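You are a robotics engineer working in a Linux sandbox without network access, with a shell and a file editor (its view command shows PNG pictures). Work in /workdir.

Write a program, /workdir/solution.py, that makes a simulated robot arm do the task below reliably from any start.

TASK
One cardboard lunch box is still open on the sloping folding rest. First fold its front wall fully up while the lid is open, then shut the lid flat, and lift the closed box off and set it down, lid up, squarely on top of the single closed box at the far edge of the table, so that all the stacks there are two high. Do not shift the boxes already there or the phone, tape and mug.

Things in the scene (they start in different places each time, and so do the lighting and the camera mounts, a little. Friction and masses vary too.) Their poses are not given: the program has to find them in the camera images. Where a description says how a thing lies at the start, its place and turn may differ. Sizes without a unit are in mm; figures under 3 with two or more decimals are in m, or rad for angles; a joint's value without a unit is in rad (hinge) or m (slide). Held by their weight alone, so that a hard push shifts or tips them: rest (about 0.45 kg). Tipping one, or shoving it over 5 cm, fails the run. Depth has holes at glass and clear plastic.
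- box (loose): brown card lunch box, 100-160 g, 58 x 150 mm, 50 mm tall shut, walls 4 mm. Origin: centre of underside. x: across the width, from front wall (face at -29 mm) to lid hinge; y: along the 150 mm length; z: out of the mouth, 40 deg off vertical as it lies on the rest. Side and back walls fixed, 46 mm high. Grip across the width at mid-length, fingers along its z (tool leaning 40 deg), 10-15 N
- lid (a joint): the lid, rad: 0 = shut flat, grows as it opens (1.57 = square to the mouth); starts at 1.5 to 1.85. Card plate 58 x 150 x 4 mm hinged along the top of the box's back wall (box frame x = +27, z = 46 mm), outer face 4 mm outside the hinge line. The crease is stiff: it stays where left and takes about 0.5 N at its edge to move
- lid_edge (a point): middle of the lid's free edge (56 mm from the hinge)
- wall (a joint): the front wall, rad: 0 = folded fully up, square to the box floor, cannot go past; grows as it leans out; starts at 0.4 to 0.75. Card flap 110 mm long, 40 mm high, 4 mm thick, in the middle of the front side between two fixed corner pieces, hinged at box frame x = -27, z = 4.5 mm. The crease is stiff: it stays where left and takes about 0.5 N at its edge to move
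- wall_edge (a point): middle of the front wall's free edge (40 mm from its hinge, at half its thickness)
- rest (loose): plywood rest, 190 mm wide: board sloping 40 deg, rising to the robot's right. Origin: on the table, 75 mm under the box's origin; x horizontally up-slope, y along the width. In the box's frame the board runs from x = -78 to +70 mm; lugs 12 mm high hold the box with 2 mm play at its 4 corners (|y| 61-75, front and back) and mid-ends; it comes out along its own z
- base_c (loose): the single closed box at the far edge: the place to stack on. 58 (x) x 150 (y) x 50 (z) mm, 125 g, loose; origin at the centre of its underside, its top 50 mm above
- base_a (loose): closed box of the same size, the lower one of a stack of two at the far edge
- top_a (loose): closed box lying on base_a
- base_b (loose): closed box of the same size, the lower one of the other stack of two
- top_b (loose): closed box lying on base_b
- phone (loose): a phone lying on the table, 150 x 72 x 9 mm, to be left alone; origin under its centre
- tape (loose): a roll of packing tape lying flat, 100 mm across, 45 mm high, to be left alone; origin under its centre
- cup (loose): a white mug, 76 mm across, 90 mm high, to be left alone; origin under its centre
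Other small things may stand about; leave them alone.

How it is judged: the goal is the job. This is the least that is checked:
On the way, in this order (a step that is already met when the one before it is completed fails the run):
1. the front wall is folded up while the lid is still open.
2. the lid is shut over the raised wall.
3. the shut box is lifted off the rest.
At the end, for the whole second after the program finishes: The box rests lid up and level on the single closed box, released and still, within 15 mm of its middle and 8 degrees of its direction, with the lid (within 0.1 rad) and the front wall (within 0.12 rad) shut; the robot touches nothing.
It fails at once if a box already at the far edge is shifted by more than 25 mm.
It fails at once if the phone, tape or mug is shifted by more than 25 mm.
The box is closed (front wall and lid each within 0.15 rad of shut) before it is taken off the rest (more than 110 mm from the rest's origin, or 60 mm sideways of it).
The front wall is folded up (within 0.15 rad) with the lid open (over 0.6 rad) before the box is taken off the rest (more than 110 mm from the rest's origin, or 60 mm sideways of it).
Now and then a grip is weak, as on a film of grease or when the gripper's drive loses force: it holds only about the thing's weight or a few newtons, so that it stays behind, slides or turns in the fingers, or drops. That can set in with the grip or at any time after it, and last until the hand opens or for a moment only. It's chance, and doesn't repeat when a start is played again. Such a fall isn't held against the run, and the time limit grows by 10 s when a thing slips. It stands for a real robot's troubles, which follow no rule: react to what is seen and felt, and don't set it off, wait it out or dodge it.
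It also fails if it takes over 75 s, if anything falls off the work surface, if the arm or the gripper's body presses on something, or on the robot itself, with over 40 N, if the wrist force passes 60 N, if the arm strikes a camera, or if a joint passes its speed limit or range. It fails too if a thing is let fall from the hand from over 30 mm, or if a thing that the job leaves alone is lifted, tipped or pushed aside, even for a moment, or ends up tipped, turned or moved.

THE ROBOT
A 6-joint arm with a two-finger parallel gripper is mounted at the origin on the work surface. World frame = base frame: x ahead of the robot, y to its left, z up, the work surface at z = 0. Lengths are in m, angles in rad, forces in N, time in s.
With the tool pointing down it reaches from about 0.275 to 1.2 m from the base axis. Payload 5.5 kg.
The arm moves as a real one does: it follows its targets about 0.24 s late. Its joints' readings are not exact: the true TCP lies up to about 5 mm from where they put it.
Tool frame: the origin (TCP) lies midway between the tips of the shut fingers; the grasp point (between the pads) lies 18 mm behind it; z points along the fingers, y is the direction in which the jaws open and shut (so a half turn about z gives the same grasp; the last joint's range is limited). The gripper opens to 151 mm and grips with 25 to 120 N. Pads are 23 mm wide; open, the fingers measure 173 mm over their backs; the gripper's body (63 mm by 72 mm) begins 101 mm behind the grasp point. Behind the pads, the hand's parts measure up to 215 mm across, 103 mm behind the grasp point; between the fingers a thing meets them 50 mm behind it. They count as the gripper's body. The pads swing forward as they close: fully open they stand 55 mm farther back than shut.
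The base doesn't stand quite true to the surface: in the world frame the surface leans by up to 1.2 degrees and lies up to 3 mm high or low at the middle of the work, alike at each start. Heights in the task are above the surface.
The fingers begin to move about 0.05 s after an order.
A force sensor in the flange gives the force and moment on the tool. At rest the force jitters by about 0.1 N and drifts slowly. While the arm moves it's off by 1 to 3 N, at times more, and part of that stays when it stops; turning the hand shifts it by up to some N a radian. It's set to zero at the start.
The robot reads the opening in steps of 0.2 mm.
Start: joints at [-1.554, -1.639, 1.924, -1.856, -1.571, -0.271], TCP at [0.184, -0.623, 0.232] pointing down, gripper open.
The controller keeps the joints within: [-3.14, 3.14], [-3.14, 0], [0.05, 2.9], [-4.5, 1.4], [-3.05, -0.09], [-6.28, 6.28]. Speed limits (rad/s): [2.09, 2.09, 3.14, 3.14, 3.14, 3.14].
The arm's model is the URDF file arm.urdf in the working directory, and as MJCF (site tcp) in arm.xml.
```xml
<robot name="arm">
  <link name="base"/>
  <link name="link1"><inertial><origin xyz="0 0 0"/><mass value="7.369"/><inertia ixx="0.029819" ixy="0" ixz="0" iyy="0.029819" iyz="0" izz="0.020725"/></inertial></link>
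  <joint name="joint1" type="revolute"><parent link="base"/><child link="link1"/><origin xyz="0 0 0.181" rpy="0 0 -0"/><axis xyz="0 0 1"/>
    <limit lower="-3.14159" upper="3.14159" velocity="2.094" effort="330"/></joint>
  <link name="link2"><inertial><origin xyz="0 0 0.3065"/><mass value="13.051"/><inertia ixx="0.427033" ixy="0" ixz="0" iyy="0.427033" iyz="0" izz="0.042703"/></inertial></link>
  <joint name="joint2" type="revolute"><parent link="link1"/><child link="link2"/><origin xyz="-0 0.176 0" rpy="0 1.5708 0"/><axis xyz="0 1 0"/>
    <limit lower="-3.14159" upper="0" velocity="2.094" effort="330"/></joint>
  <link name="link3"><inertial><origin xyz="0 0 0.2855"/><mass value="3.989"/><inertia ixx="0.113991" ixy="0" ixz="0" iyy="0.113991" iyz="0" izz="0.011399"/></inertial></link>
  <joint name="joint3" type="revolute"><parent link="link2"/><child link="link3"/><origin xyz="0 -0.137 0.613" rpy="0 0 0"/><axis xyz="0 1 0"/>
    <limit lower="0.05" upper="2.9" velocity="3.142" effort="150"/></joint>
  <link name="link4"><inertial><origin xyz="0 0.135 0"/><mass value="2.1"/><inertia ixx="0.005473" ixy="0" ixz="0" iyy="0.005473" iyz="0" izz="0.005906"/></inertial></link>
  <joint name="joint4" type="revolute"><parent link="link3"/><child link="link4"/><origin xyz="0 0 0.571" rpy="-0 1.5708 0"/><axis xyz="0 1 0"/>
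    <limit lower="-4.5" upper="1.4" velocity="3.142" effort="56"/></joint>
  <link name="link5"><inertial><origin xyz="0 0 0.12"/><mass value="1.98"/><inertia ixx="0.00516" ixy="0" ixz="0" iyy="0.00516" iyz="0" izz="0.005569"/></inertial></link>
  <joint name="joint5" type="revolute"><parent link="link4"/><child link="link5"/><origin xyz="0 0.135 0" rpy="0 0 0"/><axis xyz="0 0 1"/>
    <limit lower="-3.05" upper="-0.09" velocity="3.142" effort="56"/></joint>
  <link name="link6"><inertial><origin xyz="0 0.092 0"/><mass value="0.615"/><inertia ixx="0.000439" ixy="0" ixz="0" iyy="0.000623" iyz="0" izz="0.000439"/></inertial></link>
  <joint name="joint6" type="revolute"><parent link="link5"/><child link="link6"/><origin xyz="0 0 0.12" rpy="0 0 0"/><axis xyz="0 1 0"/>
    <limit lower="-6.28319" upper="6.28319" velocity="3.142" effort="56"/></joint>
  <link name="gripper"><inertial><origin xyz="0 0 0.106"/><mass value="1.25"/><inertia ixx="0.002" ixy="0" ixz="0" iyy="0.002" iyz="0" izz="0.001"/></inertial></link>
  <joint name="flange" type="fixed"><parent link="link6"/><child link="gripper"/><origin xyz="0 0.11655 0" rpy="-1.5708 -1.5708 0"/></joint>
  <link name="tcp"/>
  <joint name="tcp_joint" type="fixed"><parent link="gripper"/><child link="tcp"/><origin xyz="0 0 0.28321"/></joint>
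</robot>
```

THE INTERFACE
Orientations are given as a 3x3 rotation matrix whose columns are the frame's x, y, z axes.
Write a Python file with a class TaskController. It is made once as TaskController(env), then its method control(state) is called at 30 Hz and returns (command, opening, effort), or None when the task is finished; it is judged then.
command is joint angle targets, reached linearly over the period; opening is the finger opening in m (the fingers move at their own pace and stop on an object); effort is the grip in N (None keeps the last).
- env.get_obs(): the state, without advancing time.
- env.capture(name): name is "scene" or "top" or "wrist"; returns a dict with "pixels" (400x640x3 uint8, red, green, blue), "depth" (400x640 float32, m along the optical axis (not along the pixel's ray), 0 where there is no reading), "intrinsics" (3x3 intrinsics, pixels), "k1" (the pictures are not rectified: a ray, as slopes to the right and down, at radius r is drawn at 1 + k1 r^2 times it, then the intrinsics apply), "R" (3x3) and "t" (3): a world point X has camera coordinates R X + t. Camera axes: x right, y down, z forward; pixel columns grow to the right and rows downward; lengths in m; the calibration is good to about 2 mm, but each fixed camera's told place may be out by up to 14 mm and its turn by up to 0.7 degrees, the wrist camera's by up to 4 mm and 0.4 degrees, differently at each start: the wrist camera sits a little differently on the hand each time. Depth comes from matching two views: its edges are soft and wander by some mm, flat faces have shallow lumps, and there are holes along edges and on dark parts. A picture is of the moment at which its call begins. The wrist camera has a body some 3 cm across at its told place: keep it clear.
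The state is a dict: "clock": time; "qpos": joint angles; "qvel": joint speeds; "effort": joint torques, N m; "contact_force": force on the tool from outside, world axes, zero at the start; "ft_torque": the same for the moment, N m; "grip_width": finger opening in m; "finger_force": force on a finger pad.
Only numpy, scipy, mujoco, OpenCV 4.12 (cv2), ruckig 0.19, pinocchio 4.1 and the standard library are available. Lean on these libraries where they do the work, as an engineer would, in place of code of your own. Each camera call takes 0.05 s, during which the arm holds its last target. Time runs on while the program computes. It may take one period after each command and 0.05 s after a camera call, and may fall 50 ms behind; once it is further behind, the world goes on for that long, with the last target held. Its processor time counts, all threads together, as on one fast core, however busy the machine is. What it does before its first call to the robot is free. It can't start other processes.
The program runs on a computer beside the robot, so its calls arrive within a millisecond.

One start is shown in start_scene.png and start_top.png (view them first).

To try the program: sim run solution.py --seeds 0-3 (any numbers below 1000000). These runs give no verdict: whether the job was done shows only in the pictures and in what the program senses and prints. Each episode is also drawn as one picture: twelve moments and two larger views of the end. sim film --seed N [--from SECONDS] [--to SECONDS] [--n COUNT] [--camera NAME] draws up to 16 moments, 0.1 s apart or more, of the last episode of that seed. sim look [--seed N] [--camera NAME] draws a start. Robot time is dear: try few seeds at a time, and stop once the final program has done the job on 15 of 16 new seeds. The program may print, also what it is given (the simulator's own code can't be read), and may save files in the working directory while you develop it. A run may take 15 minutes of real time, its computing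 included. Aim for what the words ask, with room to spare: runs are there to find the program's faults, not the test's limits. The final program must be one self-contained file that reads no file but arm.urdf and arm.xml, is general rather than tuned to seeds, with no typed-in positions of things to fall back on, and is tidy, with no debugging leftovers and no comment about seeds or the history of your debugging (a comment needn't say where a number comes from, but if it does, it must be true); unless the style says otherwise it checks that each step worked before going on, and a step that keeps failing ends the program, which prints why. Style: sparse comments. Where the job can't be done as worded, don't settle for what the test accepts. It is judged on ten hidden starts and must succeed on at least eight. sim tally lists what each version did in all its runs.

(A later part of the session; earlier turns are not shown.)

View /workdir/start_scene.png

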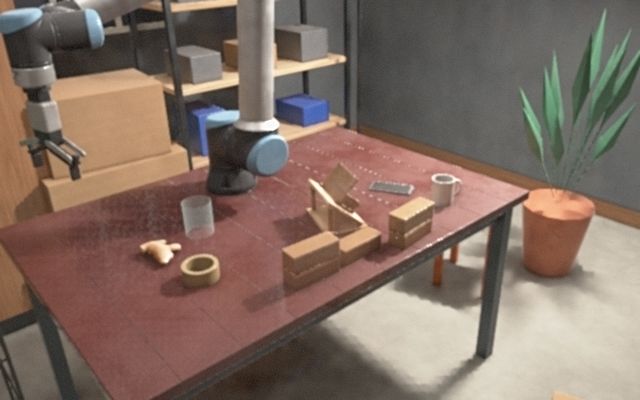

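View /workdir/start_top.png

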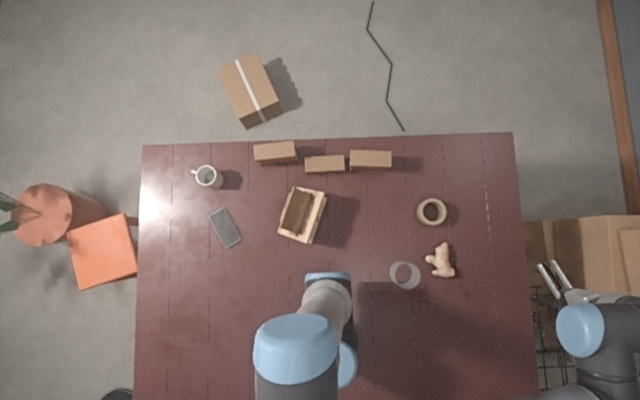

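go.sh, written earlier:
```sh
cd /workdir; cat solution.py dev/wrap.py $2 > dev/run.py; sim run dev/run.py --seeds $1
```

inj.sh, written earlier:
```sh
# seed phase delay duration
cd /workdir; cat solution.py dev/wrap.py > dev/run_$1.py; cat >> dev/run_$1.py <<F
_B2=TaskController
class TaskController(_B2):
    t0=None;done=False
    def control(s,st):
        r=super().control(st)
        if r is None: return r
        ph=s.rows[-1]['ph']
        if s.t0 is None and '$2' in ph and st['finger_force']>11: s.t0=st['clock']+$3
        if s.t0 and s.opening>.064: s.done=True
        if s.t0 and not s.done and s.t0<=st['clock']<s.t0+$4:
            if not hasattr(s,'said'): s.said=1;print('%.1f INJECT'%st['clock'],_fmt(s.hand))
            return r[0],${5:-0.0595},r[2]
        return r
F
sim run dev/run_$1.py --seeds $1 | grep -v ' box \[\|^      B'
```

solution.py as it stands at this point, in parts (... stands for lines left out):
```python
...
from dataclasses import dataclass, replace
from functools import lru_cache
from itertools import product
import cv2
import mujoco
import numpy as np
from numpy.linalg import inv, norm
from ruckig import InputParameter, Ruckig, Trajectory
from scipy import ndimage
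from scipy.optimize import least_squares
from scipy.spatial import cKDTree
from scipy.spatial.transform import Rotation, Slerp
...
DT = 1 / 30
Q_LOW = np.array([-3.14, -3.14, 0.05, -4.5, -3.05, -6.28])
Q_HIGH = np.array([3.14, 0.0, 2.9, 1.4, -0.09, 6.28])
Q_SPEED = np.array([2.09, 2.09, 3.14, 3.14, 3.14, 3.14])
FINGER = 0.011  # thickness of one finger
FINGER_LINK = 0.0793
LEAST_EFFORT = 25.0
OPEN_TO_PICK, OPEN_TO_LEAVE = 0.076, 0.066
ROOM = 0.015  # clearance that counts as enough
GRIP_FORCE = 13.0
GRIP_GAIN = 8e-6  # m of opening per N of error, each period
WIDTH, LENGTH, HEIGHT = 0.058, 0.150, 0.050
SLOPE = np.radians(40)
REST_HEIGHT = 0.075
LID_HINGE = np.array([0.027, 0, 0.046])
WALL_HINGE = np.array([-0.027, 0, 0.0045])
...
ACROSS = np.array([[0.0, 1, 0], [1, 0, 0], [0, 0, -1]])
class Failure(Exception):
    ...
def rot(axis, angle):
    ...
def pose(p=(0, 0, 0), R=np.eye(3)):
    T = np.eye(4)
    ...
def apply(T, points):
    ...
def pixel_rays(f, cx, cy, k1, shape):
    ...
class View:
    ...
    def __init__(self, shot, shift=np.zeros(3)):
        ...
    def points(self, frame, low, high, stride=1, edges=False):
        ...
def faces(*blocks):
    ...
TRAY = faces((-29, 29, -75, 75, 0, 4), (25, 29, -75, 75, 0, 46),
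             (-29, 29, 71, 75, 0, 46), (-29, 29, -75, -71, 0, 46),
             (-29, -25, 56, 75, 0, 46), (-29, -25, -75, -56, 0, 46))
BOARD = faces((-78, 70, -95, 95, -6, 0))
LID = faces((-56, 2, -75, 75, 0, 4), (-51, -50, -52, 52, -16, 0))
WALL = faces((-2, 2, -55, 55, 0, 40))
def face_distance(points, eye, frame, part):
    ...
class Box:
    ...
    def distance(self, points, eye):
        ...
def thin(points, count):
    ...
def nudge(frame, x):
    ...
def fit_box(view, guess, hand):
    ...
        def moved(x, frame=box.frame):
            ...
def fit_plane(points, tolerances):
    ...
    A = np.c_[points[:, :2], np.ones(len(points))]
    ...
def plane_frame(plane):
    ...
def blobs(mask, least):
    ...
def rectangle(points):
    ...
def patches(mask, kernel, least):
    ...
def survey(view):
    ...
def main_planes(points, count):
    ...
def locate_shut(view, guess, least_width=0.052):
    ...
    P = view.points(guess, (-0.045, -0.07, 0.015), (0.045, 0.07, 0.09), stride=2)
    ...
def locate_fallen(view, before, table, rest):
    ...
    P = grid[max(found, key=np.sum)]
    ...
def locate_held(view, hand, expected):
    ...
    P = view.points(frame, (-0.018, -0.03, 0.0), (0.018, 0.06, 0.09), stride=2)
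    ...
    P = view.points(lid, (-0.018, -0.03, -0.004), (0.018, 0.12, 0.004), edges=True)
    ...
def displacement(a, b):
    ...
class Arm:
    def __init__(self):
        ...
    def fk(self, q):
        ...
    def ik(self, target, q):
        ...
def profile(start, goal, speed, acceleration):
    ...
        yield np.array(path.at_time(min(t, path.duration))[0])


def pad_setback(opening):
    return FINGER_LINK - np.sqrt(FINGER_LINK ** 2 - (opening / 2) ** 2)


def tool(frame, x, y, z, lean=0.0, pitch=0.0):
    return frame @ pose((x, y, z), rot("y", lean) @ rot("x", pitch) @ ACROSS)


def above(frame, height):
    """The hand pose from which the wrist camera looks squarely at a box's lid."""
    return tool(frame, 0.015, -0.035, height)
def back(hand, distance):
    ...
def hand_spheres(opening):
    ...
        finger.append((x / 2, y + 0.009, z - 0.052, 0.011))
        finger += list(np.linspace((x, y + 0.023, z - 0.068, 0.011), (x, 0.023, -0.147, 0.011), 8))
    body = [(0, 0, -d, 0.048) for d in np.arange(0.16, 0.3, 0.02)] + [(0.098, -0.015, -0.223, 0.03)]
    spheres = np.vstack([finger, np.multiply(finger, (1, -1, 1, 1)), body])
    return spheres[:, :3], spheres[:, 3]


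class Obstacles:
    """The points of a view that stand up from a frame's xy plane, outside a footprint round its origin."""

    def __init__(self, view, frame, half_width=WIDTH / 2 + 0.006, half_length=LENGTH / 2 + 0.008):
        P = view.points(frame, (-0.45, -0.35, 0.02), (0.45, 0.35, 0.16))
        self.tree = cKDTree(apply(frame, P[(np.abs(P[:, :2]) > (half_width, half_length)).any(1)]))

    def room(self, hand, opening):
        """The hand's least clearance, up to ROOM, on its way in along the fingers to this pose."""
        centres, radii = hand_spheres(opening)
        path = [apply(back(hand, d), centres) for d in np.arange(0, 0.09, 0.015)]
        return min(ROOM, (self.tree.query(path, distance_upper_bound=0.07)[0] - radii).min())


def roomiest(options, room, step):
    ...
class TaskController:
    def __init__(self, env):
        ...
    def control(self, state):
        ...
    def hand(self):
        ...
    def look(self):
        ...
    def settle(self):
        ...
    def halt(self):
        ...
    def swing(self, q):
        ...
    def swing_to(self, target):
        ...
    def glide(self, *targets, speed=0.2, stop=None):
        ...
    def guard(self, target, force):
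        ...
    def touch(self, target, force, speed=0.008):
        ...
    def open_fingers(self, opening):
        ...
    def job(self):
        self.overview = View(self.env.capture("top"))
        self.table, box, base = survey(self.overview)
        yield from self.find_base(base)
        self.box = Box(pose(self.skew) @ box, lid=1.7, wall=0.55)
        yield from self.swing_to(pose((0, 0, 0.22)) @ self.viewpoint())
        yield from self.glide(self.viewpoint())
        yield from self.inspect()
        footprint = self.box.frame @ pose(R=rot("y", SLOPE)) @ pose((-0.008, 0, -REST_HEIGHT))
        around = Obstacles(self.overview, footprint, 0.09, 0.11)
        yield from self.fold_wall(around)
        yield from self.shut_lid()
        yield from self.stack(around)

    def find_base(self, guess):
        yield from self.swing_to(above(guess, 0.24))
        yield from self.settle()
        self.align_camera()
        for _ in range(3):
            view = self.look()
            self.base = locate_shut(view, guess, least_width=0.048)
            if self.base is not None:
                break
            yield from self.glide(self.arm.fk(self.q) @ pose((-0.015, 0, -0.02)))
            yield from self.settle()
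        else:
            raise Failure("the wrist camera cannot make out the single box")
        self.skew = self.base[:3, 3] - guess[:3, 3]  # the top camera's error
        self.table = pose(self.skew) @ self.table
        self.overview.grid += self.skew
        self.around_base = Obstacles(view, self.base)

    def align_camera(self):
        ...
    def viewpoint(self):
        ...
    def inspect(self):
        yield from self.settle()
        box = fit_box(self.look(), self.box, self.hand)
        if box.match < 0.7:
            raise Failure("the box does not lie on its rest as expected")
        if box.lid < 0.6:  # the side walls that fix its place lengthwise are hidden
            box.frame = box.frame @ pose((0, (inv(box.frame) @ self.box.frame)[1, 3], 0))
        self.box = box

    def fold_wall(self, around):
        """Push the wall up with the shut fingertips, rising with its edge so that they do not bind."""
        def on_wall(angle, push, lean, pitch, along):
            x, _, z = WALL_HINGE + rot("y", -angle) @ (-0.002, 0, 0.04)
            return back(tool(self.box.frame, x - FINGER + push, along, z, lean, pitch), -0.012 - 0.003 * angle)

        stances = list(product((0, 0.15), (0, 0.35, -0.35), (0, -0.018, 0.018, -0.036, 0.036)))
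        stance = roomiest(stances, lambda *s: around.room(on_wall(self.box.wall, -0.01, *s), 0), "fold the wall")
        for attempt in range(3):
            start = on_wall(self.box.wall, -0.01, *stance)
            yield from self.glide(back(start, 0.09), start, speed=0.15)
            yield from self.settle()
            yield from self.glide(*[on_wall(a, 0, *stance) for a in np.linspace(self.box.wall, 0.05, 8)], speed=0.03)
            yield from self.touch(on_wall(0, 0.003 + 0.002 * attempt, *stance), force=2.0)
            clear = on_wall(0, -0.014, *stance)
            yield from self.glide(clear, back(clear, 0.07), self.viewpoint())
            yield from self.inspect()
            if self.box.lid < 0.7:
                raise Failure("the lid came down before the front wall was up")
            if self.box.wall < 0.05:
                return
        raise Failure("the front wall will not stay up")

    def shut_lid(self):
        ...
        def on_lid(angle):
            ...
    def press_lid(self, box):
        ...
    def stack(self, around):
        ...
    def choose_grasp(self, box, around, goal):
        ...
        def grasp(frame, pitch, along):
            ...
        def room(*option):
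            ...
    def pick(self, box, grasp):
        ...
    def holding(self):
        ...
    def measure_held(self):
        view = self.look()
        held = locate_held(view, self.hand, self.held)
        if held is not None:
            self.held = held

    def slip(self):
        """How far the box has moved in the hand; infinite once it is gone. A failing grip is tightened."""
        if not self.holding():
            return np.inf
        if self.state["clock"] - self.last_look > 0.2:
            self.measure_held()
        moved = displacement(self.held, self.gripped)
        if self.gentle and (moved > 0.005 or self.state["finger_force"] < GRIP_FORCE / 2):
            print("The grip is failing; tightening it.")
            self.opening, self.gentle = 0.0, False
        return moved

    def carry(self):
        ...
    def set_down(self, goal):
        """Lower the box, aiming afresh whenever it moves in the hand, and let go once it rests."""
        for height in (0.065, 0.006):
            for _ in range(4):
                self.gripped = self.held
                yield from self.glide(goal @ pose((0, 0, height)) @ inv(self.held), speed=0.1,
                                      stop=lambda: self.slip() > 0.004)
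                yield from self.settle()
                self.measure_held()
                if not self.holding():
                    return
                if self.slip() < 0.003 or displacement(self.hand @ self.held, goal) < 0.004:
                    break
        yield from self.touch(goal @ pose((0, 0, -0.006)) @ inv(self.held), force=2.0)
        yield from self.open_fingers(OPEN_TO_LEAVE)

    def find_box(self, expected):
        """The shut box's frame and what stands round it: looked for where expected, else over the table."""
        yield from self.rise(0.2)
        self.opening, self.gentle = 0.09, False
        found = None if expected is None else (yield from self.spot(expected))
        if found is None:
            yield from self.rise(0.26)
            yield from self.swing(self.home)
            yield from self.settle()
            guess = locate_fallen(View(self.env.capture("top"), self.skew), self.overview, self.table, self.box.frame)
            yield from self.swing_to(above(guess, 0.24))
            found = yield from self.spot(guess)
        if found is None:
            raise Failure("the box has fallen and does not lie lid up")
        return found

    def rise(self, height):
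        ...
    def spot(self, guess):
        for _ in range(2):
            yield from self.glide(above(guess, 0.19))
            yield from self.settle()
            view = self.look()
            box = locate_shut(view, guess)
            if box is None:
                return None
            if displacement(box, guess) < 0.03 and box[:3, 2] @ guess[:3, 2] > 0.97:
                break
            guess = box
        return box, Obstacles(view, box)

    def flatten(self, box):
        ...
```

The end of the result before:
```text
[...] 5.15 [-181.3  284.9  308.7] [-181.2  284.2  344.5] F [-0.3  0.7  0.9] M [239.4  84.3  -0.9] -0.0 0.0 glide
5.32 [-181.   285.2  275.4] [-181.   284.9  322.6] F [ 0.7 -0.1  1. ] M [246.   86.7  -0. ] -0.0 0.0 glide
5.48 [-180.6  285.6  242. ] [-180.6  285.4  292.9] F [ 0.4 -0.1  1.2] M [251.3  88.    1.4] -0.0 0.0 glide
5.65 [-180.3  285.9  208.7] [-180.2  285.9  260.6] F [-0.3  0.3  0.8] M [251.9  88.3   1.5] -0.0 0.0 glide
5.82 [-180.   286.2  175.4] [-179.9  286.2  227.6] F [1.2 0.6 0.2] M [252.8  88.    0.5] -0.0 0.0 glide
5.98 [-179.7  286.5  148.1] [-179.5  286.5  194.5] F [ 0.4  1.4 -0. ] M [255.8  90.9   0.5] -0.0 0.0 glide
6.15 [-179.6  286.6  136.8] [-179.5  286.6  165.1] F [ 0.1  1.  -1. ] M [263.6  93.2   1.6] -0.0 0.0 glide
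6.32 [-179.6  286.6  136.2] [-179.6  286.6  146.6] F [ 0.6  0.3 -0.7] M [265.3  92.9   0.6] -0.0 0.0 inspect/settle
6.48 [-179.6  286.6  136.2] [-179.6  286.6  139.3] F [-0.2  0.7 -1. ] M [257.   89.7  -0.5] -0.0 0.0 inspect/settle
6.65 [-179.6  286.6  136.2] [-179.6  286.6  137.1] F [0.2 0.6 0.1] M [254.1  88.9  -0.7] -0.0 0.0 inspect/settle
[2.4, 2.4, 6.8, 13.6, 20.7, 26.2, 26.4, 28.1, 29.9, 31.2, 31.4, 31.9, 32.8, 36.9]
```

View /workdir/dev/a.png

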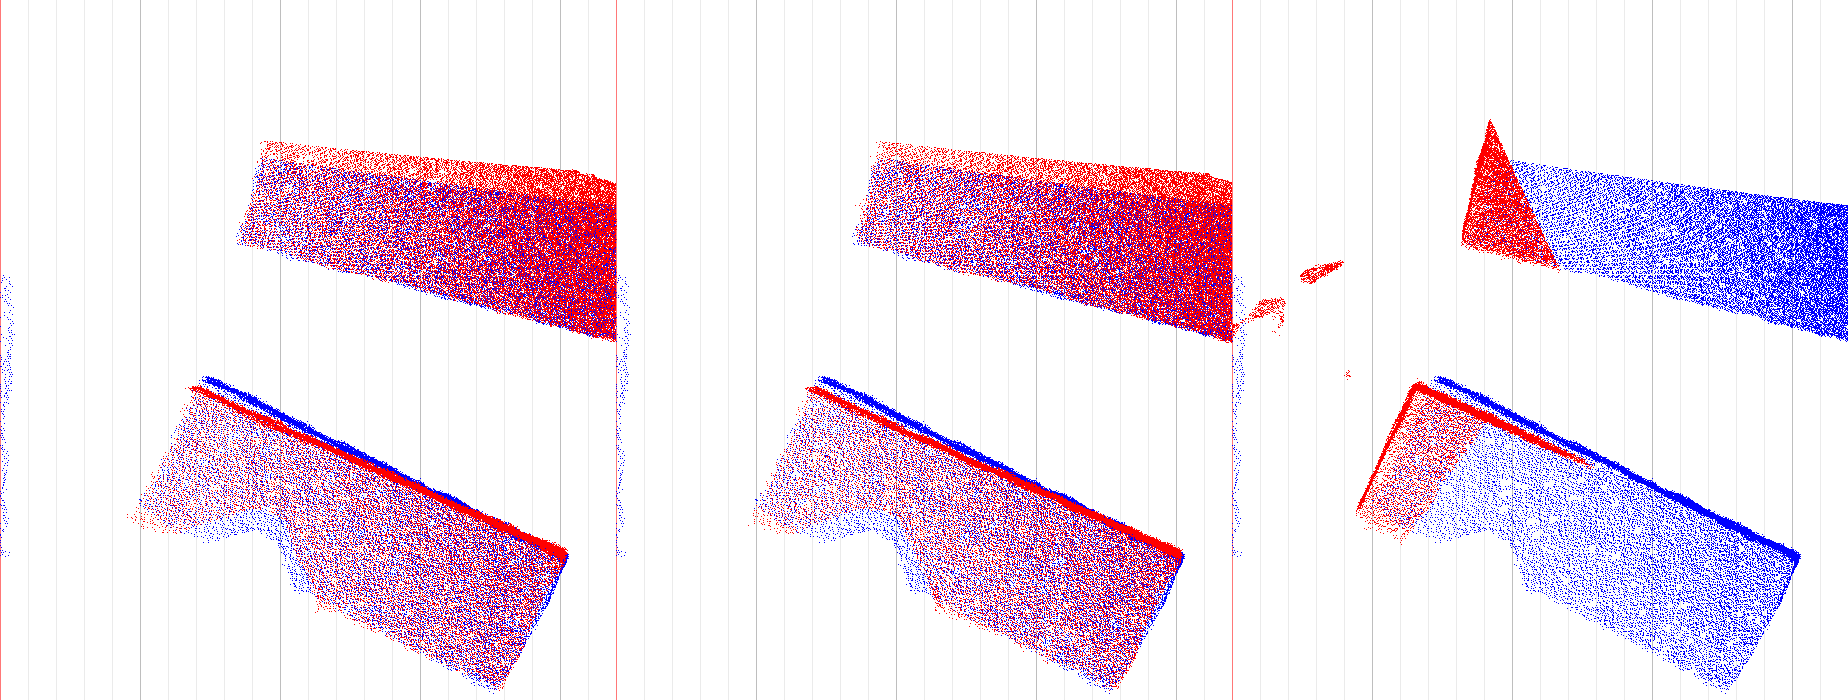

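```bash
cd /workdir; python - <<'E'
s=open('solution.py').read()
def R(a,b):
    global s
    assert s.count(a)==1,a
    s=s.replace(a,b)
a=s.index("class Obstacles");b=s.index("    def room(self, hand")
s=s[:a]+'''def neighbours(view, frame, footprint=(WIDTH / 2 + 0.006, LENGTH / 2 + 0.008), ceiling=0.16):
    """World points that stand up from a frame's xy plane, outside a footprint round its origin."""
    P = view.points(frame, (-0.45, -0.35, 0.02), (0.45, 0.35, ceiling))
    return apply(frame, P[(np.abs(P[:, :2]) > footprint).any(1)])


class Obstacles:
    def __init__(self, *clouds):
        self.tree = cKDTree(np.vstack(clouds))

'''+s[b:]
R("np.arange(0, 0.09, 0.015)","np.arange(0, 0.12, 0.012)")
R("Obstacles(view, self.base)","Obstacles(neighbours(view, self.base))")
R("Obstacles(view, box)","Obstacles(neighbours(view, box))")
R('''        yield from self.inspect()
        footprint = self.box.frame @ pose(R=rot("y", SLOPE)) @ pose((-0.008, 0, -REST_HEIGHT))
        around = Obstacles(self.overview, footprint, 0.09, 0.11)
''','''        view = yield from self.inspect()
        rest = self.box.frame @ pose(R=rot("y", SLOPE)) @ pose((-0.008, 0, -REST_HEIGHT))
        around = Obstacles(neighbours(self.overview, rest, (0.09, 0.11)),
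                           neighbours(view, rest, (0.078, 0.103), ceiling=0.11))
''')
R('''        box = fit_box(self.look(), self.box, self.hand)
''','''        view = self.look()
        box = fit_box(view, self.box, self.hand)
''')
R('''        self.box = box

''','''        self.box = box
        return view

''')
R("back(start, 0.09), start","back(start, 0.135), start")
R("back(clear, 0.07)","back(clear, 0.125)")
open('solution.py','w').write(s)
E
cat > dev/x.py <<'E'
_ro=roomiest
def roomiest(o,room,step):
    r=_ro(o,room,step);print(step,r,round(room(*r)*1e3,1));return r
E
bash dev/go.sh 2005,2007,6,2004 dev/x.py | grep -v 'held\|  B \|drawn\|base'; sim tally | tail -2
```

```text
seed 2005: ran (8.52 s, 0.42 s of it while the program computed)
  peaks (forces smoothed over 0.04 s; joint_speed as a share of its limit): {'wrist_N': 2.27, 'joint_speed': 0.59}
  printed:
    2.4 box [0. 0. 0.] [0. 0. 0.] lid 1.700 wall 0.550 m 0.00
    Stopped: there is no room for the hand to fold the wall
    6.8 box [ 0.  0. -0.] [-0. -0. -0.] lid 1.822 wall 0.464 m 0.96
    log 643_-241
seed 2007: ran (38.13 s, 0.75 s of it while the program computed)
  peaks (forces smoothed over 0.04 s; joint_speed as a share of its limit): {'wrist_N': 7.33, 'joint_speed': 0.59}
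  printed:
    2.4 box [0. 0. 0.] [-0. -0. -0.] lid 1.700 wall 0.550 m 0.00
    fold the wall (0, 0.35, -0.018) 15.0
    6.8 box [0. 0. 0.] [-0. -0. -0.] lid 1.489 wall 0.561 m 0.95
    14.6 box [ 0.2  0.1 -0.4] [ 0.  -0.1  0.4] lid 1.494 wall 0.009 m 0.95
    grip the box (0, -0.03) 15.0
    21.2 box [ 0.6  0.1 -0.4] [ 0.  -0.4  0.9] lid -0.000 wall 0.000 m 0.97
    Done: stacked 2 mm from the middle.
    log 573_-249
seed 6: ran (39.28 s, 0.85 s of it while the program computed)
  peaks (forces smoothed over 0.04 s; joint_speed as a share of its limit): {'wrist_N': 7.62, 'joint_speed': 0.6}
  printed:
    2.5 box [0. 0. 0.] [ 0. -0. -0.] lid 1.700 wall 0.550 m 0.00
    fold the wall (0, 0, -0.036) 15.0
    7.0 box [ 0.  0. -0.] [-0. -0.  0.] lid 1.805 wall 0.471 m 0.96
    14.3 box [ 0.2  0.1 -0. ] [ 0.  -0.1 -0.2] lid 1.805 wall -0.016 m 0.96
    grip the box (0, 0) 15.0
    21.6 box [ 0.4  0.1 -0.1] [-0.1 -0.4  0.3] lid -0.000 wall -0.000 m 0.98
    Done: stacked 0 mm from the middle.
    log 608_236
seed 2004: ran (37.38 s, 0.88 s of it while the program computed)
  peaks (forces smoothed over 0.04 s; joint_speed as a share of its limit): {'wrist_N': 5.75, 'joint_speed': 0.59}
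  printed:
    2.4 box [-0.  0. -0.] [0. 0. 0.] lid 1.700 wall 0.550 m 0.00
    fold the wall (0, 0, 0) 15.0
    6.8 box [-0.  0. -0.] [ 0. -0.  0.] lid 1.656 wall 0.731 m 0.97
    14.3 box [-0.2 -0.2  0.1] [-0.  -0.   0.1] lid 1.660 wall -0.000 m 0.97
    grip the box (0, 0) 15.0
    20.2 box [-0.4 -0.2  0.1] [-0.1 -0.3 -0.2] lid 0.007 wall -0.015 m 0.98
    Done: stacked 1 mm from the middle.
    log 670_76
4 run
version 23, dev/run.py: 4 runs, on seeds 6,2004-2005,2007; peak wrist force 8 N, highest fall 0 mm, largest shift of a thing to be left alone 0 mm
The program as it stands hasn't run.
```

```bash
cd /workdir; python - <<'E'
s=open('solution.py').read()
def R(a,b):
    global s
    assert s.count(a)==1,a
    s=s.replace(a,b)
R('''lean=0.0, pitch=0.0):
    return frame @ pose((x, y, z), rot("y", lean) @ rot("x", pitch) @ ACROSS)''','''lean=0.0, pitch=0.0, spin=0.0):
    return frame @ pose((x, y, z), rot("zxy", (spin, pitch, lean)) @ ACROSS)''')
R('''        def on_wall(angle, push, lean, pitch, along):
''','''        def on_wall(angle, push, attitude, pitch, along):
            lean, spin = attitude
''')
R('''            return back(tool(self.box.frame, x - FINGER + push, along, z, lean, pitch), -0.012 - 0.003 * angle)

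        stances = list(product((0, 0.15), (0, 0.35, -0.35), (0, -0.018, 0.018, -0.036, 0.036)))
''','''            hand = tool(self.box.frame, x - FINGER + push, along, z, lean, pitch, spin)
            return back(hand, -0.012 - 0.003 * angle)

        attitudes = (0, 0), (0.15, 0), (0.3, -np.pi / 2)  # turned thin side on, the hand can lean nearer the lid
        stances = list(product(attitudes, (0, 0.35, -0.35), (0, -0.018, 0.018, -0.036, 0.036)))
''')
open('solution.py','w').write(s)
E
python -c "
from solution import *
print(np.abs(rot('zxy',(0,.3,.2))-rot('y',.2)@rot('x',.3)).max(), tool(pose(),0,0,0,.3,0,-np.pi/2).round(2))"
echo "# b" >> dev/x.py; bash dev/go.sh 2005,35 dev/x.py | grep -v 'held\|  B \|drawn\|base'; sim tally | tail -2
```

```text
2.220446049250313e-16 [[ 0.96  0.   -0.3   0.  ]
 [ 0.   -1.    0.    0.  ]
 [-0.3  -0.   -0.96  0.  ]
 [ 0.    0.    0.    1.  ]]
seed 2005: ran (41.91 s, 0.97 s of it while the program computed)
  peaks (forces smoothed over 0.04 s; joint_speed as a share of its limit): {'wrist_N': 6.6, 'joint_speed': 0.59}
  printed:
    2.4 box [0. 0. 0.] [0. 0. 0.] lid 1.700 wall 0.550 m 0.00
    fold the wall ((0.3, -1.5707963267948966), -0.35, 0.036) 14.8
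    6.8 box [ 0.  0. -0.] [-0. -0. -0.] lid 1.822 wall 0.464 m 0.96
    17.2 box [ 0.6  1.5 -0.5] [-0.1 -0.  -0.1] lid 1.822 wall -0.016 m 0.97
    grip the box (-0.35, 0.03) 15.0
    24.3 box [ 1.1  1.5 -0.6] [-0.3 -0.3  0. ] lid -0.000 wall -0.000 m 0.97
    Done: stacked 2 mm from the middle.
    log 643_-241
seed 35: ran (36.93 s, 0.74 s of it while the program computed)
  peaks (forces smoothed over 0.04 s; joint_speed as a share of its limit): {'wrist_N': 7.72, 'joint_speed': 0.59}
  printed:
    2.4 box [ 0.  0. -0.] [0. 0. 0.] lid 1.700 wall 0.550 m 0.00
    fold the wall ((0, 0), 0, 0.018) 15.0
    6.7 box [-0.  0.  0.] [-0. -0.  0.] lid 1.800 wall 0.500 m 0.95
    13.9 box [ 0.2 -4.3 -0.2] [-0.1  0.1 -0.1] lid 1.802 wall 0.003 m 0.98
    grip the box (0, 0) 15.0
    20.1 box [ 0.3 -4.3 -0.1] [-0.1 -0.2 -0.3] lid -0.000 wall -0.000 m 0.98
    Done: stacked 1 mm from the middle.
    log 683_76
2 run
version 24, dev/run.py: 2 runs, on seeds 35,2005; peak wrist force 8 N, highest fall 0 mm, largest shift of a thing to be left alone 0 mm
The program as it stands hasn't run.
```

```bash
cd /workdir; (bash dev/inj.sh 20 pick/glide 0 9; bash dev/inj.sh 22 set_down 1.6 0.8 0.064; bash dev/inj.sh 14 carry 2.1 0.6 0.07) | grep -v 'held\|drawn\|base\|peaks'; sim run solution.py --seeds 3000-3007 | grep -v 'drawn\|printed\|peaks'; sim tally | tail -4
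```

```text
seed 20: ran (48.38 s, 0.74 s of it while the program computed)
  printed:
    26.2 INJECT [ 419.6 -134.4   81. ] [135.7 -34.5 -14.3]
    The grip is failing; tightening it.
    The box is not on the stack yet; picking it up again.
    Done: stacked 1 mm from the middle.
    log 636_193
1 run
seed 22: stopped at 32.36 s: the force at the wrist passed 60 N (32.36 s, 0.75 s of it while the program computed)
  printed:
    31.5 INJECT [697.3  -9.1 116.5] [124.2 129.9  -1.1]
    The grip is failing; tightening it.
1 run
seed 14: ran (51.83 s, 0.78 s of it while the program computed)
  printed:
    28.9 INJECT [580.6 -30.5 156.5] [147.1  65.3  -4.5]
    The grip is failing; tightening it.
    The box is not on the stack yet; picking it up again.
    Done: stacked 1 mm from the middle.
    log 688_6
1 run
seed 3000: ran (38.08 s, 0.7 s of it while the program computed)
    Done: stacked 1 mm from the middle.
seed 3001: ran (38.17 s, 0.68 s of it while the program computed)
    Done: stacked 1 mm from the middle.
seed 3002: ran (37.92 s, 0.8 s of it while the program computed)
    Done: stacked 1 mm from the middle.
seed 3003: ran (38.45 s, 0.82 s of it while the program computed)
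    Done: stacked 1 mm from the middle.
seed 3004: ran (38.0 s, 0.7 s of it while the program computed)
    Done: stacked 1 mm from the middle.
seed 3005: ran (38.66 s, 0.76 s of it while the program computed)
    Done: stacked 2 mm from the middle.
seed 3006: ran (38.27 s, 0.77 s of it while the program computed)
    Done: stacked 2 mm from the middle.
seed 3007: ran (38.19 s, 0.78 s of it while the program computed)
    Done: stacked 1 mm from the middle.
8 run
version 25, dev/run_20.py: 1 runs, on seeds 20; peak wrist force 7 N, highest fall 0 mm, largest shift of a thing to be left alone 0 mm
version 26, dev/run_22.py: 1 runs, on seeds 22; peak wrist force 62 N, highest fall 38 mm, largest shift of a thing to be left alone 4 mm
version 27, dev/run_14.py: 1 runs, on seeds 14; peak wrist force 7 N, highest fall 66 mm, largest shift of a thing to be left alone 0 mm
version 28, solution.py as it stands: 8 runs, on seeds 3000-3007; peak wrist force 9 N, highest fall 0 mm, largest shift of a thing to be left alone 0 mm
```

```bash
cd /workdir; python - <<'E'
s=open('solution.py').read()
def R(a,b):
    global s
    assert s.count(a)==1,a
    s=s.replace(a,b)
R("self.opening, self.gentle = 0.0, False","self.opening, self.gentle = WIDTH - 0.006, False")
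R('''                yield from self.glide(goal @ pose((0, 0, height)) @ inv(self.held), speed=0.1,
                                      stop=lambda: self.slip() > 0.004)
                yield from self.settle()
                self.measure_held()
                if not self.holding():
                    return
                if self.slip() < 0.003 or displacement(self.hand @ self.held, goal) < 0.004:
                    break
''','''                arrived = yield from self.lower(goal @ pose((0, 0, height)) @ inv(self.held), speed)
                self.measure_held()
                if not self.holding():
                    return
                if displacement(self.hand @ self.held, goal) < 0.004:
                    yield from self.open_fingers(OPEN_TO_LEAVE)
                    return
                if arrived and self.slip() < 0.003:
                    break
''')
R("for height in (0.065, 0.006):","for height, speed in ((0.065, 0.1), (0.007, 0.06)):")
R('''    def find_box(self, expected):''','''    def lower(self, target, speed):
        """Descend with the box. If the grip fails or something is in the way, back off and return False."""
        gentle, pressed = self.gentle, self.guard(pose((0, 0, -1)) @ target, 8.0)
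        upset = yield from self.glide(target, speed=speed,
                                      stop=lambda: self.slip() > 0.004 or self.gentle != gentle or pressed())
        if upset:
            self.q = self.arm.ik(pose((0, 0, 0.003)) @ self.hand, self.q)
        yield from self.settle()
        return not upset

    def find_box(self, expected):''')
open('solution.py','w').write(s)
E
(bash dev/inj.sh 22 set_down 1.6 0.8 0.064; bash dev/inj.sh 23 set_down 1.95 0.15 0.064;bash dev/inj.sh 24 set_down 1.8 0.15 0.064; bash dev/inj.sh 25 set_down 0.5 0.15 0.064;  bash dev/inj.sh 26 set_down 1.6 9 0.0592) | grep -v 'drawn\|base';sim tally | tail -6
```

```text
seed 22: ran (36.29 s, 0.71 s of it while the program computed)
  peaks (forces smoothed over 0.04 s; joint_speed as a share of its limit): {'wrist_N': 7.84, 'joint_speed': 0.59}
  printed:
    0.0 held None w 0.1508 ff 0.0
    25.9 held [-1.1 -0.7 -7.5] [0.2 0.2 0. ] w 0.0578 ff 10.8
    26.2 held [-1.2 -0.7 -7.6] [0.4 0.2 0. ] w 0.0578 ff 12.4
    31.4 INJECT [697.4  -9.6 116.6] [124.2 129.9  -1. ]
    The grip is failing; tightening it.
    31.5 held [-1.3 -0.7 -8. ] [0.3 0.3 0. ] w 0.0591 ff 0.0
    Done: stacked 6 mm from the middle.
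    log 695_-11
1 run
seed 23: ran (50.84 s, 0.78 s of it while the program computed)
  peaks (forces smoothed over 0.04 s; joint_speed as a share of its limit): {'wrist_N': 8.31, 'joint_speed': 0.6}
  printed:
    0.0 held None w 0.1508 ff 0.0
    26.6 held [-1.1  1.  -7.5] [ 0.   0.1 -0. ] w 0.0578 ff 10.6
    26.8 held [-1.   1.  -7.6] [ 0.  -0.1 -0. ] w 0.0578 ff 12.3
    32.6 INJECT [646.7 113.4 104.4] [-133.5 -120.4    1.7]
    The grip is failing; tightening it.
    33.2 held [ -1.1   2.8 -55.3] [-0.1 -0.1  0. ] w 0.0520 ff 0.0
    The box is not on the stack yet; picking it up again.
    40.3 held [-1.2  1.4 -7. ] [ 0.1  0.3 -0. ] w 0.0578 ff 10.9
    40.5 held [-1.2  1.4 -7.1] [ 0.1  0.3 -0. ] w 0.0578 ff 12.2
    Done: stacked 2 mm from the middle.
    log 644_113
1 run
seed 24: ran (50.32 s, 0.8 s of it while the program computed)
  peaks (forces smoothed over 0.04 s; joint_speed as a share of its limit): {'wrist_N': 8.67, 'joint_speed': 0.6}
  printed:
    0.0 held None w 0.1508 ff 0.0
    25.9 held [-1.1 -1.1 -7.2] [ 0.2  0.2 -0. ] w 0.0578 ff 10.6
    26.1 held [-1.1 -1.2 -7.2] [ 0.3  0.1 -0. ] w 0.0576 ff 12.3
    31.9 INJECT [ 606.8 -140.4  108.6] [-137.1 -115.9    1.8]
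    The grip is failing; tightening it.
    The box is not on the stack yet; picking it up again.
    39.7 held [-1.3 -0.8 -7.5] [ 0.1  0.3 -0. ] w 0.0578 ff 10.8
    39.9 held [-1.2 -0.7 -7.5] [ 0.1  0.2 -0. ] w 0.0576 ff 12.4
    Done: stacked 1 mm from the middle.
    log 603_-141
1 run
seed 25: ran (41.6 s, 0.83 s of it while the program computed)
  peaks (forces smoothed over 0.04 s; joint_speed as a share of its limit): {'wrist_N': 7.45, 'joint_speed': 0.6}
  printed:
    0.0 held None w 0.1508 ff 0.0
    26.4 held [-1.3 -0.4 -7. ] [ 0.2  0.4 -0. ] w 0.0578 ff 10.7
    26.6 held [-1.4 -0.4 -7. ] [0.2 0.4 0. ] w 0.0578 ff 12.4
    31.4 INJECT [653.1 -37.6 145.1] [-115.5 -137.3    1.7]
    The grip is failing; tightening it.
    Stopped: the box has fallen and does not lie lid up
    log 648_-39
1 run
seed 26: ran (54.62 s, 0.82 s of it while the program computed)
  peaks (forces smoothed over 0.04 s; joint_speed as a share of its limit): {'wrist_N': 6.73, 'joint_speed': 0.59}
  printed:
    0.0 held None w 0.1508 ff 0.0
    26.0 held [-1.   1.7 -7.1] [ 0.2  0.  -0. ] w 0.0578 ff 10.7
    26.2 held [-1.   1.6 -7.1] [ 0.1 -0.  -0. ] w 0.0578 ff 12.3
    31.8 INJECT [705.3  97.2 114.5] [-108.2 -143.7    1.7]
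    The grip is failing; tightening it.
    33.0 held [ -1.2  -5.4 -56.1] [0.1 0.2 0. ] w 0.0591 ff 0.0
    33.7 held [ -1.1  -5.1 -58.7] [0.  0.2 0. ] w 0.0591 ff 0.0
    34.1 held [ -0.9  -7.5 -61.3] [ 0.1 -0.1  0. ] w 0.0591 ff 0.0
    34.4 held [ -1.4 -11.1 -64.7] [0.1 0.5 0. ] w 0.0591 ff 0.0
    34.8 held [ -1.1 -14.2 -67.6] [0.2 0.2 0. ] w 0.0591 ff 0.0
    35.2 held [ -1.5 -14.8 -70.4] [0.  0.5 0. ] w 0.0591 ff 0.0
    The box is not on the stack yet; picking it up again.
    44.1 held [-1.2 -0.8 -6.5] [0.2 0.2 0. ] w 0.0578 ff 10.9
    44.4 held [-1.1 -0.6 -6.5] [0.2 0.2 0. ] w 0.0578 ff 12.4
    Done: stacked 1 mm from the middle.
    log 702_96
1 run
version 29, dev/run_22.py: 1 runs, on seeds 22; peak wrist force 8 N, highest fall 49 mm, largest shift of a thing to be left alone 0 mm
version 30, dev/run_23.py: 1 runs, on seeds 23; peak wrist force 8 N, highest fall 30 mm, largest shift of a thing to be left alone 4 mm
version 31, dev/run_24.py: 1 runs, on seeds 24; peak wrist force 9 N, highest fall 36 mm, largest shift of a thing to be left alone 0 mm
version 32, dev/run_25.py: 1 runs, on seeds 25; peak wrist force 8 N, highest fall 54 mm, largest shift of a thing to be left alone 15 mm
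version 33, dev/run_26.py: 1 runs, on seeds 26; peak wrist force 7 N, highest fall 37 mm, largest shift of a thing to be left alone 1 mm
The program as it stands hasn't run.
```

```bash
cd /workdir; sim run solution.py --seeds 4000-4015 | grep -v 'drawn\|printed\|peaks'; sim tally | tail -1; python - <<'E'
import cv2,glob,numpy as np
ims=[]
for s in range(4000,4016):
    i=cv2.imread(glob.glob('pics/film_*_%d.png'%s)[0]);c=lambda a:cv2.resize(a[80:185,35:255],None,fx=1.5,fy=1.5,interpolation=2)
    ims.append(cv2.putText(np.hstack([c(i[:225,:300]),c(i[450:675,900:])]),str(s),(2,150),0,.5,(0,255,255),1))
ims+=[ims[0]*0]*2
cv2.imwrite('dev/a.png',np.vstack([np.hstack(ims[k:k+3]) for k in range(0,18,3)]))
E
grep -n "#" solution.py; awk 'length>120' solution.py
```

View /workdir/dev/a.png

```text
seed 4000: ran (38.93 s, 0.7 s of it while the program computed)
    Done: stacked 1 mm from the middle.
seed 4001: ran (38.76 s, 0.76 s of it while the program computed)
    Done: stacked 1 mm from the middle.
seed 4002: ran (39.9 s, 0.95 s of it while the program computed)
    Done: stacked 1 mm from the middle.
seed 4003: ran (37.99 s, 0.74 s of it while the program computed)
    Done: stacked 2 mm from the middle.
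seed 4004: ran (38.83 s, 0.8 s of it while the program computed)
    Done: stacked 1 mm from the middle.
seed 4005: ran (38.79 s, 0.72 s of it while the program computed)
    Done: stacked 2 mm from the middle.
seed 4006: ran (38.61 s, 0.86 s of it while the program computed)
    Done: stacked 1 mm from the middle.
seed 4007: ran (38.38 s, 0.86 s of it while the program computed)
    Done: stacked 0 mm from the middle.
seed 4008: ran (38.01 s, 0.82 s of it while the program computed)
    Done: stacked 1 mm from the middle.
seed 4009: ran (38.68 s, 0.82 s of it while the program computed)
    Done: stacked 1 mm from the middle.
seed 4010: ran (38.61 s, 0.71 s of it while the program computed)
    Done: stacked 1 mm from the middle.
seed 4011: ran (38.18 s, 0.72 s of it while the program computed)
    Done: stacked 1 mm from the middle.
seed 4012: ran (37.74 s, 0.89 s of it while the program computed)
    Done: stacked 0 mm from the middle.
seed 4013: ran (38.51 s, 0.79 s of it while the program computed)
    Done: stacked 1 mm from the middle.
seed 4014: ran (38.21 s, 0.74 s of it while the program computed)
    Done: stacked 2 mm from the middle.
seed 4015: ran (38.56 s, 0.72 s of it while the program computed)
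    Done: stacked 2 mm from the middle.
16 run
version 34, solution.py as it stands: 16 runs, on seeds 4000-4015; peak wrist force 10 N, highest fall 0 mm, largest shift of a thing to be left alone 0 mm
22:FINGER = 0.011  # thickness of one finger
26:ROOM = 0.015  # clearance that counts as enough
28:GRIP_GAIN = 8e-6  # m of opening per N of error, each period
36:# Tool axes in a box's frame: fingers into the mouth, jaws across the width.
58:# ---------------------------------------------------------------- perception
128:    match: float = 0.0  # share of the nearby points that lie on the model
218:    if frame[1, 0] > 0:  # the rest rises to the robot's right
272:    if frame[1, 0] > frame[0, 0]:  # of its two headings, the one it had on the way
297:# -------------------------------------------------------------------- motion
403:        self.gentle = False  # whether the opening is being regulated to GRIP_FORCE
406:        self.held = self.gripped = None  # the box's pose in the hand: now, and when last planned with
418:        if self.gentle:  # the drive's least effort is above GRIP_FORCE, so the opening sets the force
495:    # ---------------------------------------------------------------- the job
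525:        self.skew = self.base[:3, 3] - guess[:3, 3]  # the top camera's error
545:        if box.lid < 0.6:  # the side walls that fix its place lengthwise are hidden
558:        attitudes = (0, 0), (0.15, 0), (0.3, -np.pi / 2)  # turned thin side on, the hand can lean nearer the lid
638:        yield from self.open_fingers(OPEN_TO_PICK)  # only here, where its clearance is known
```

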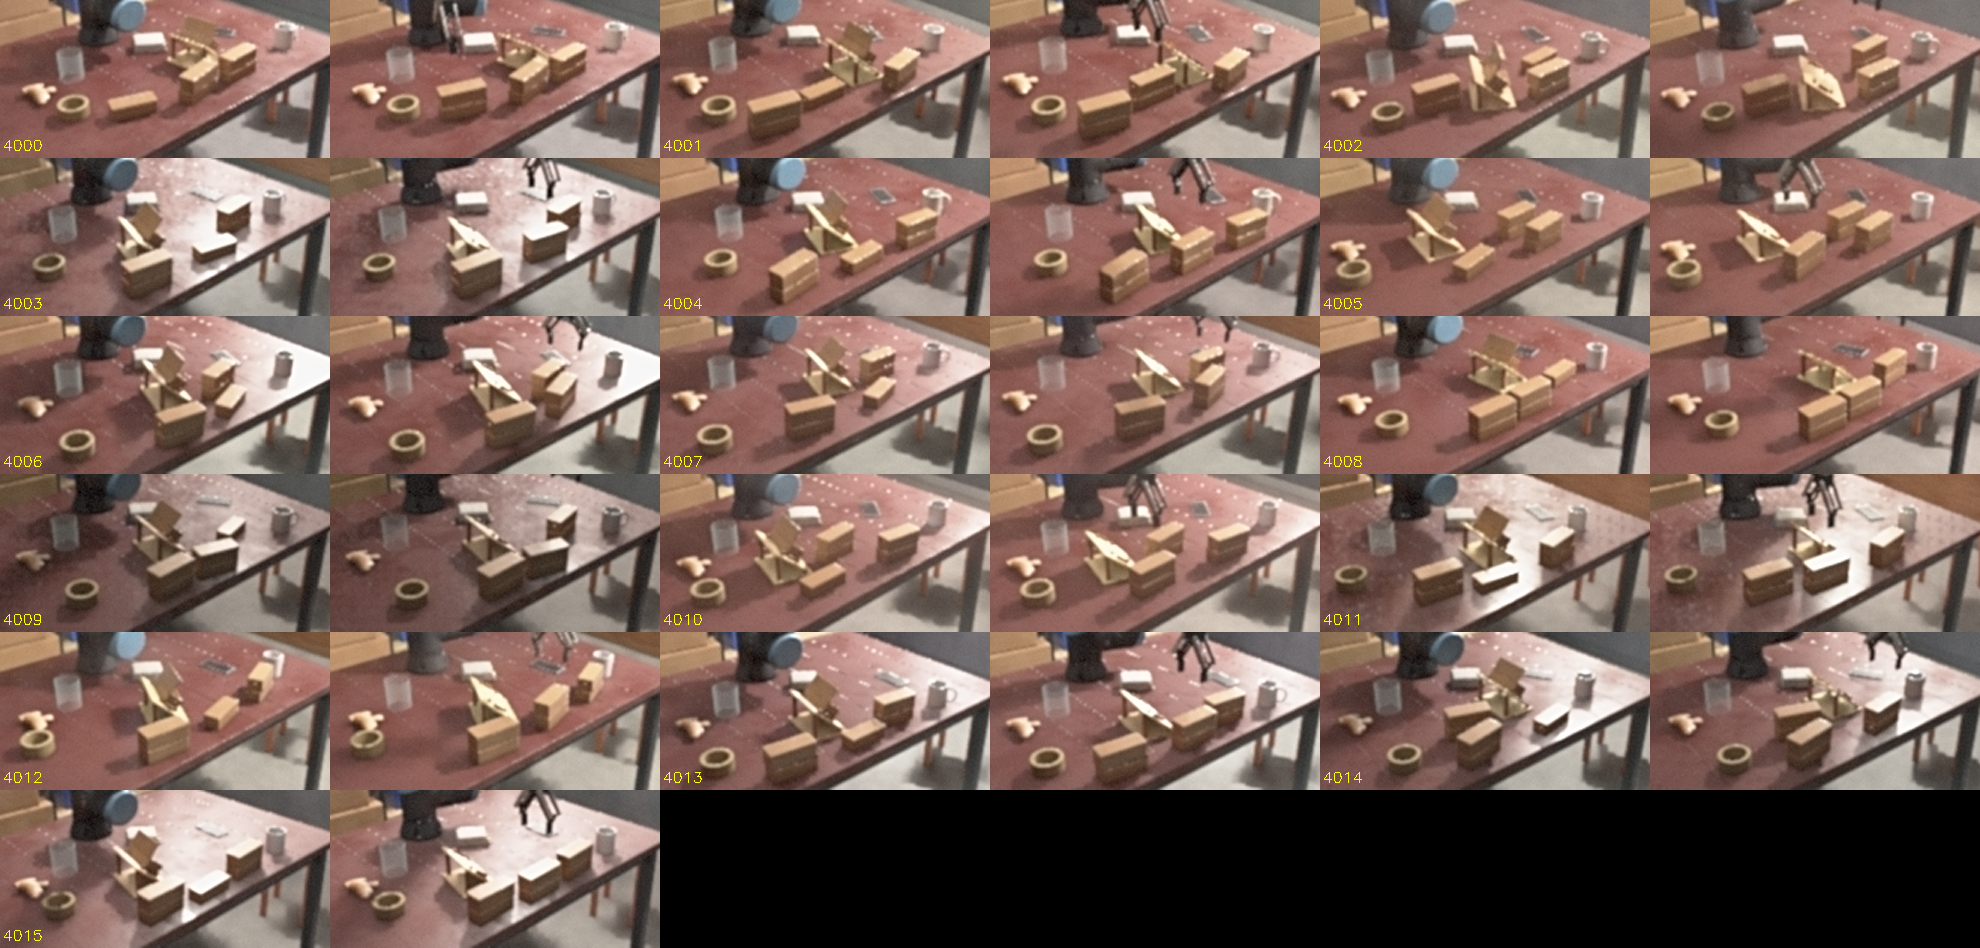

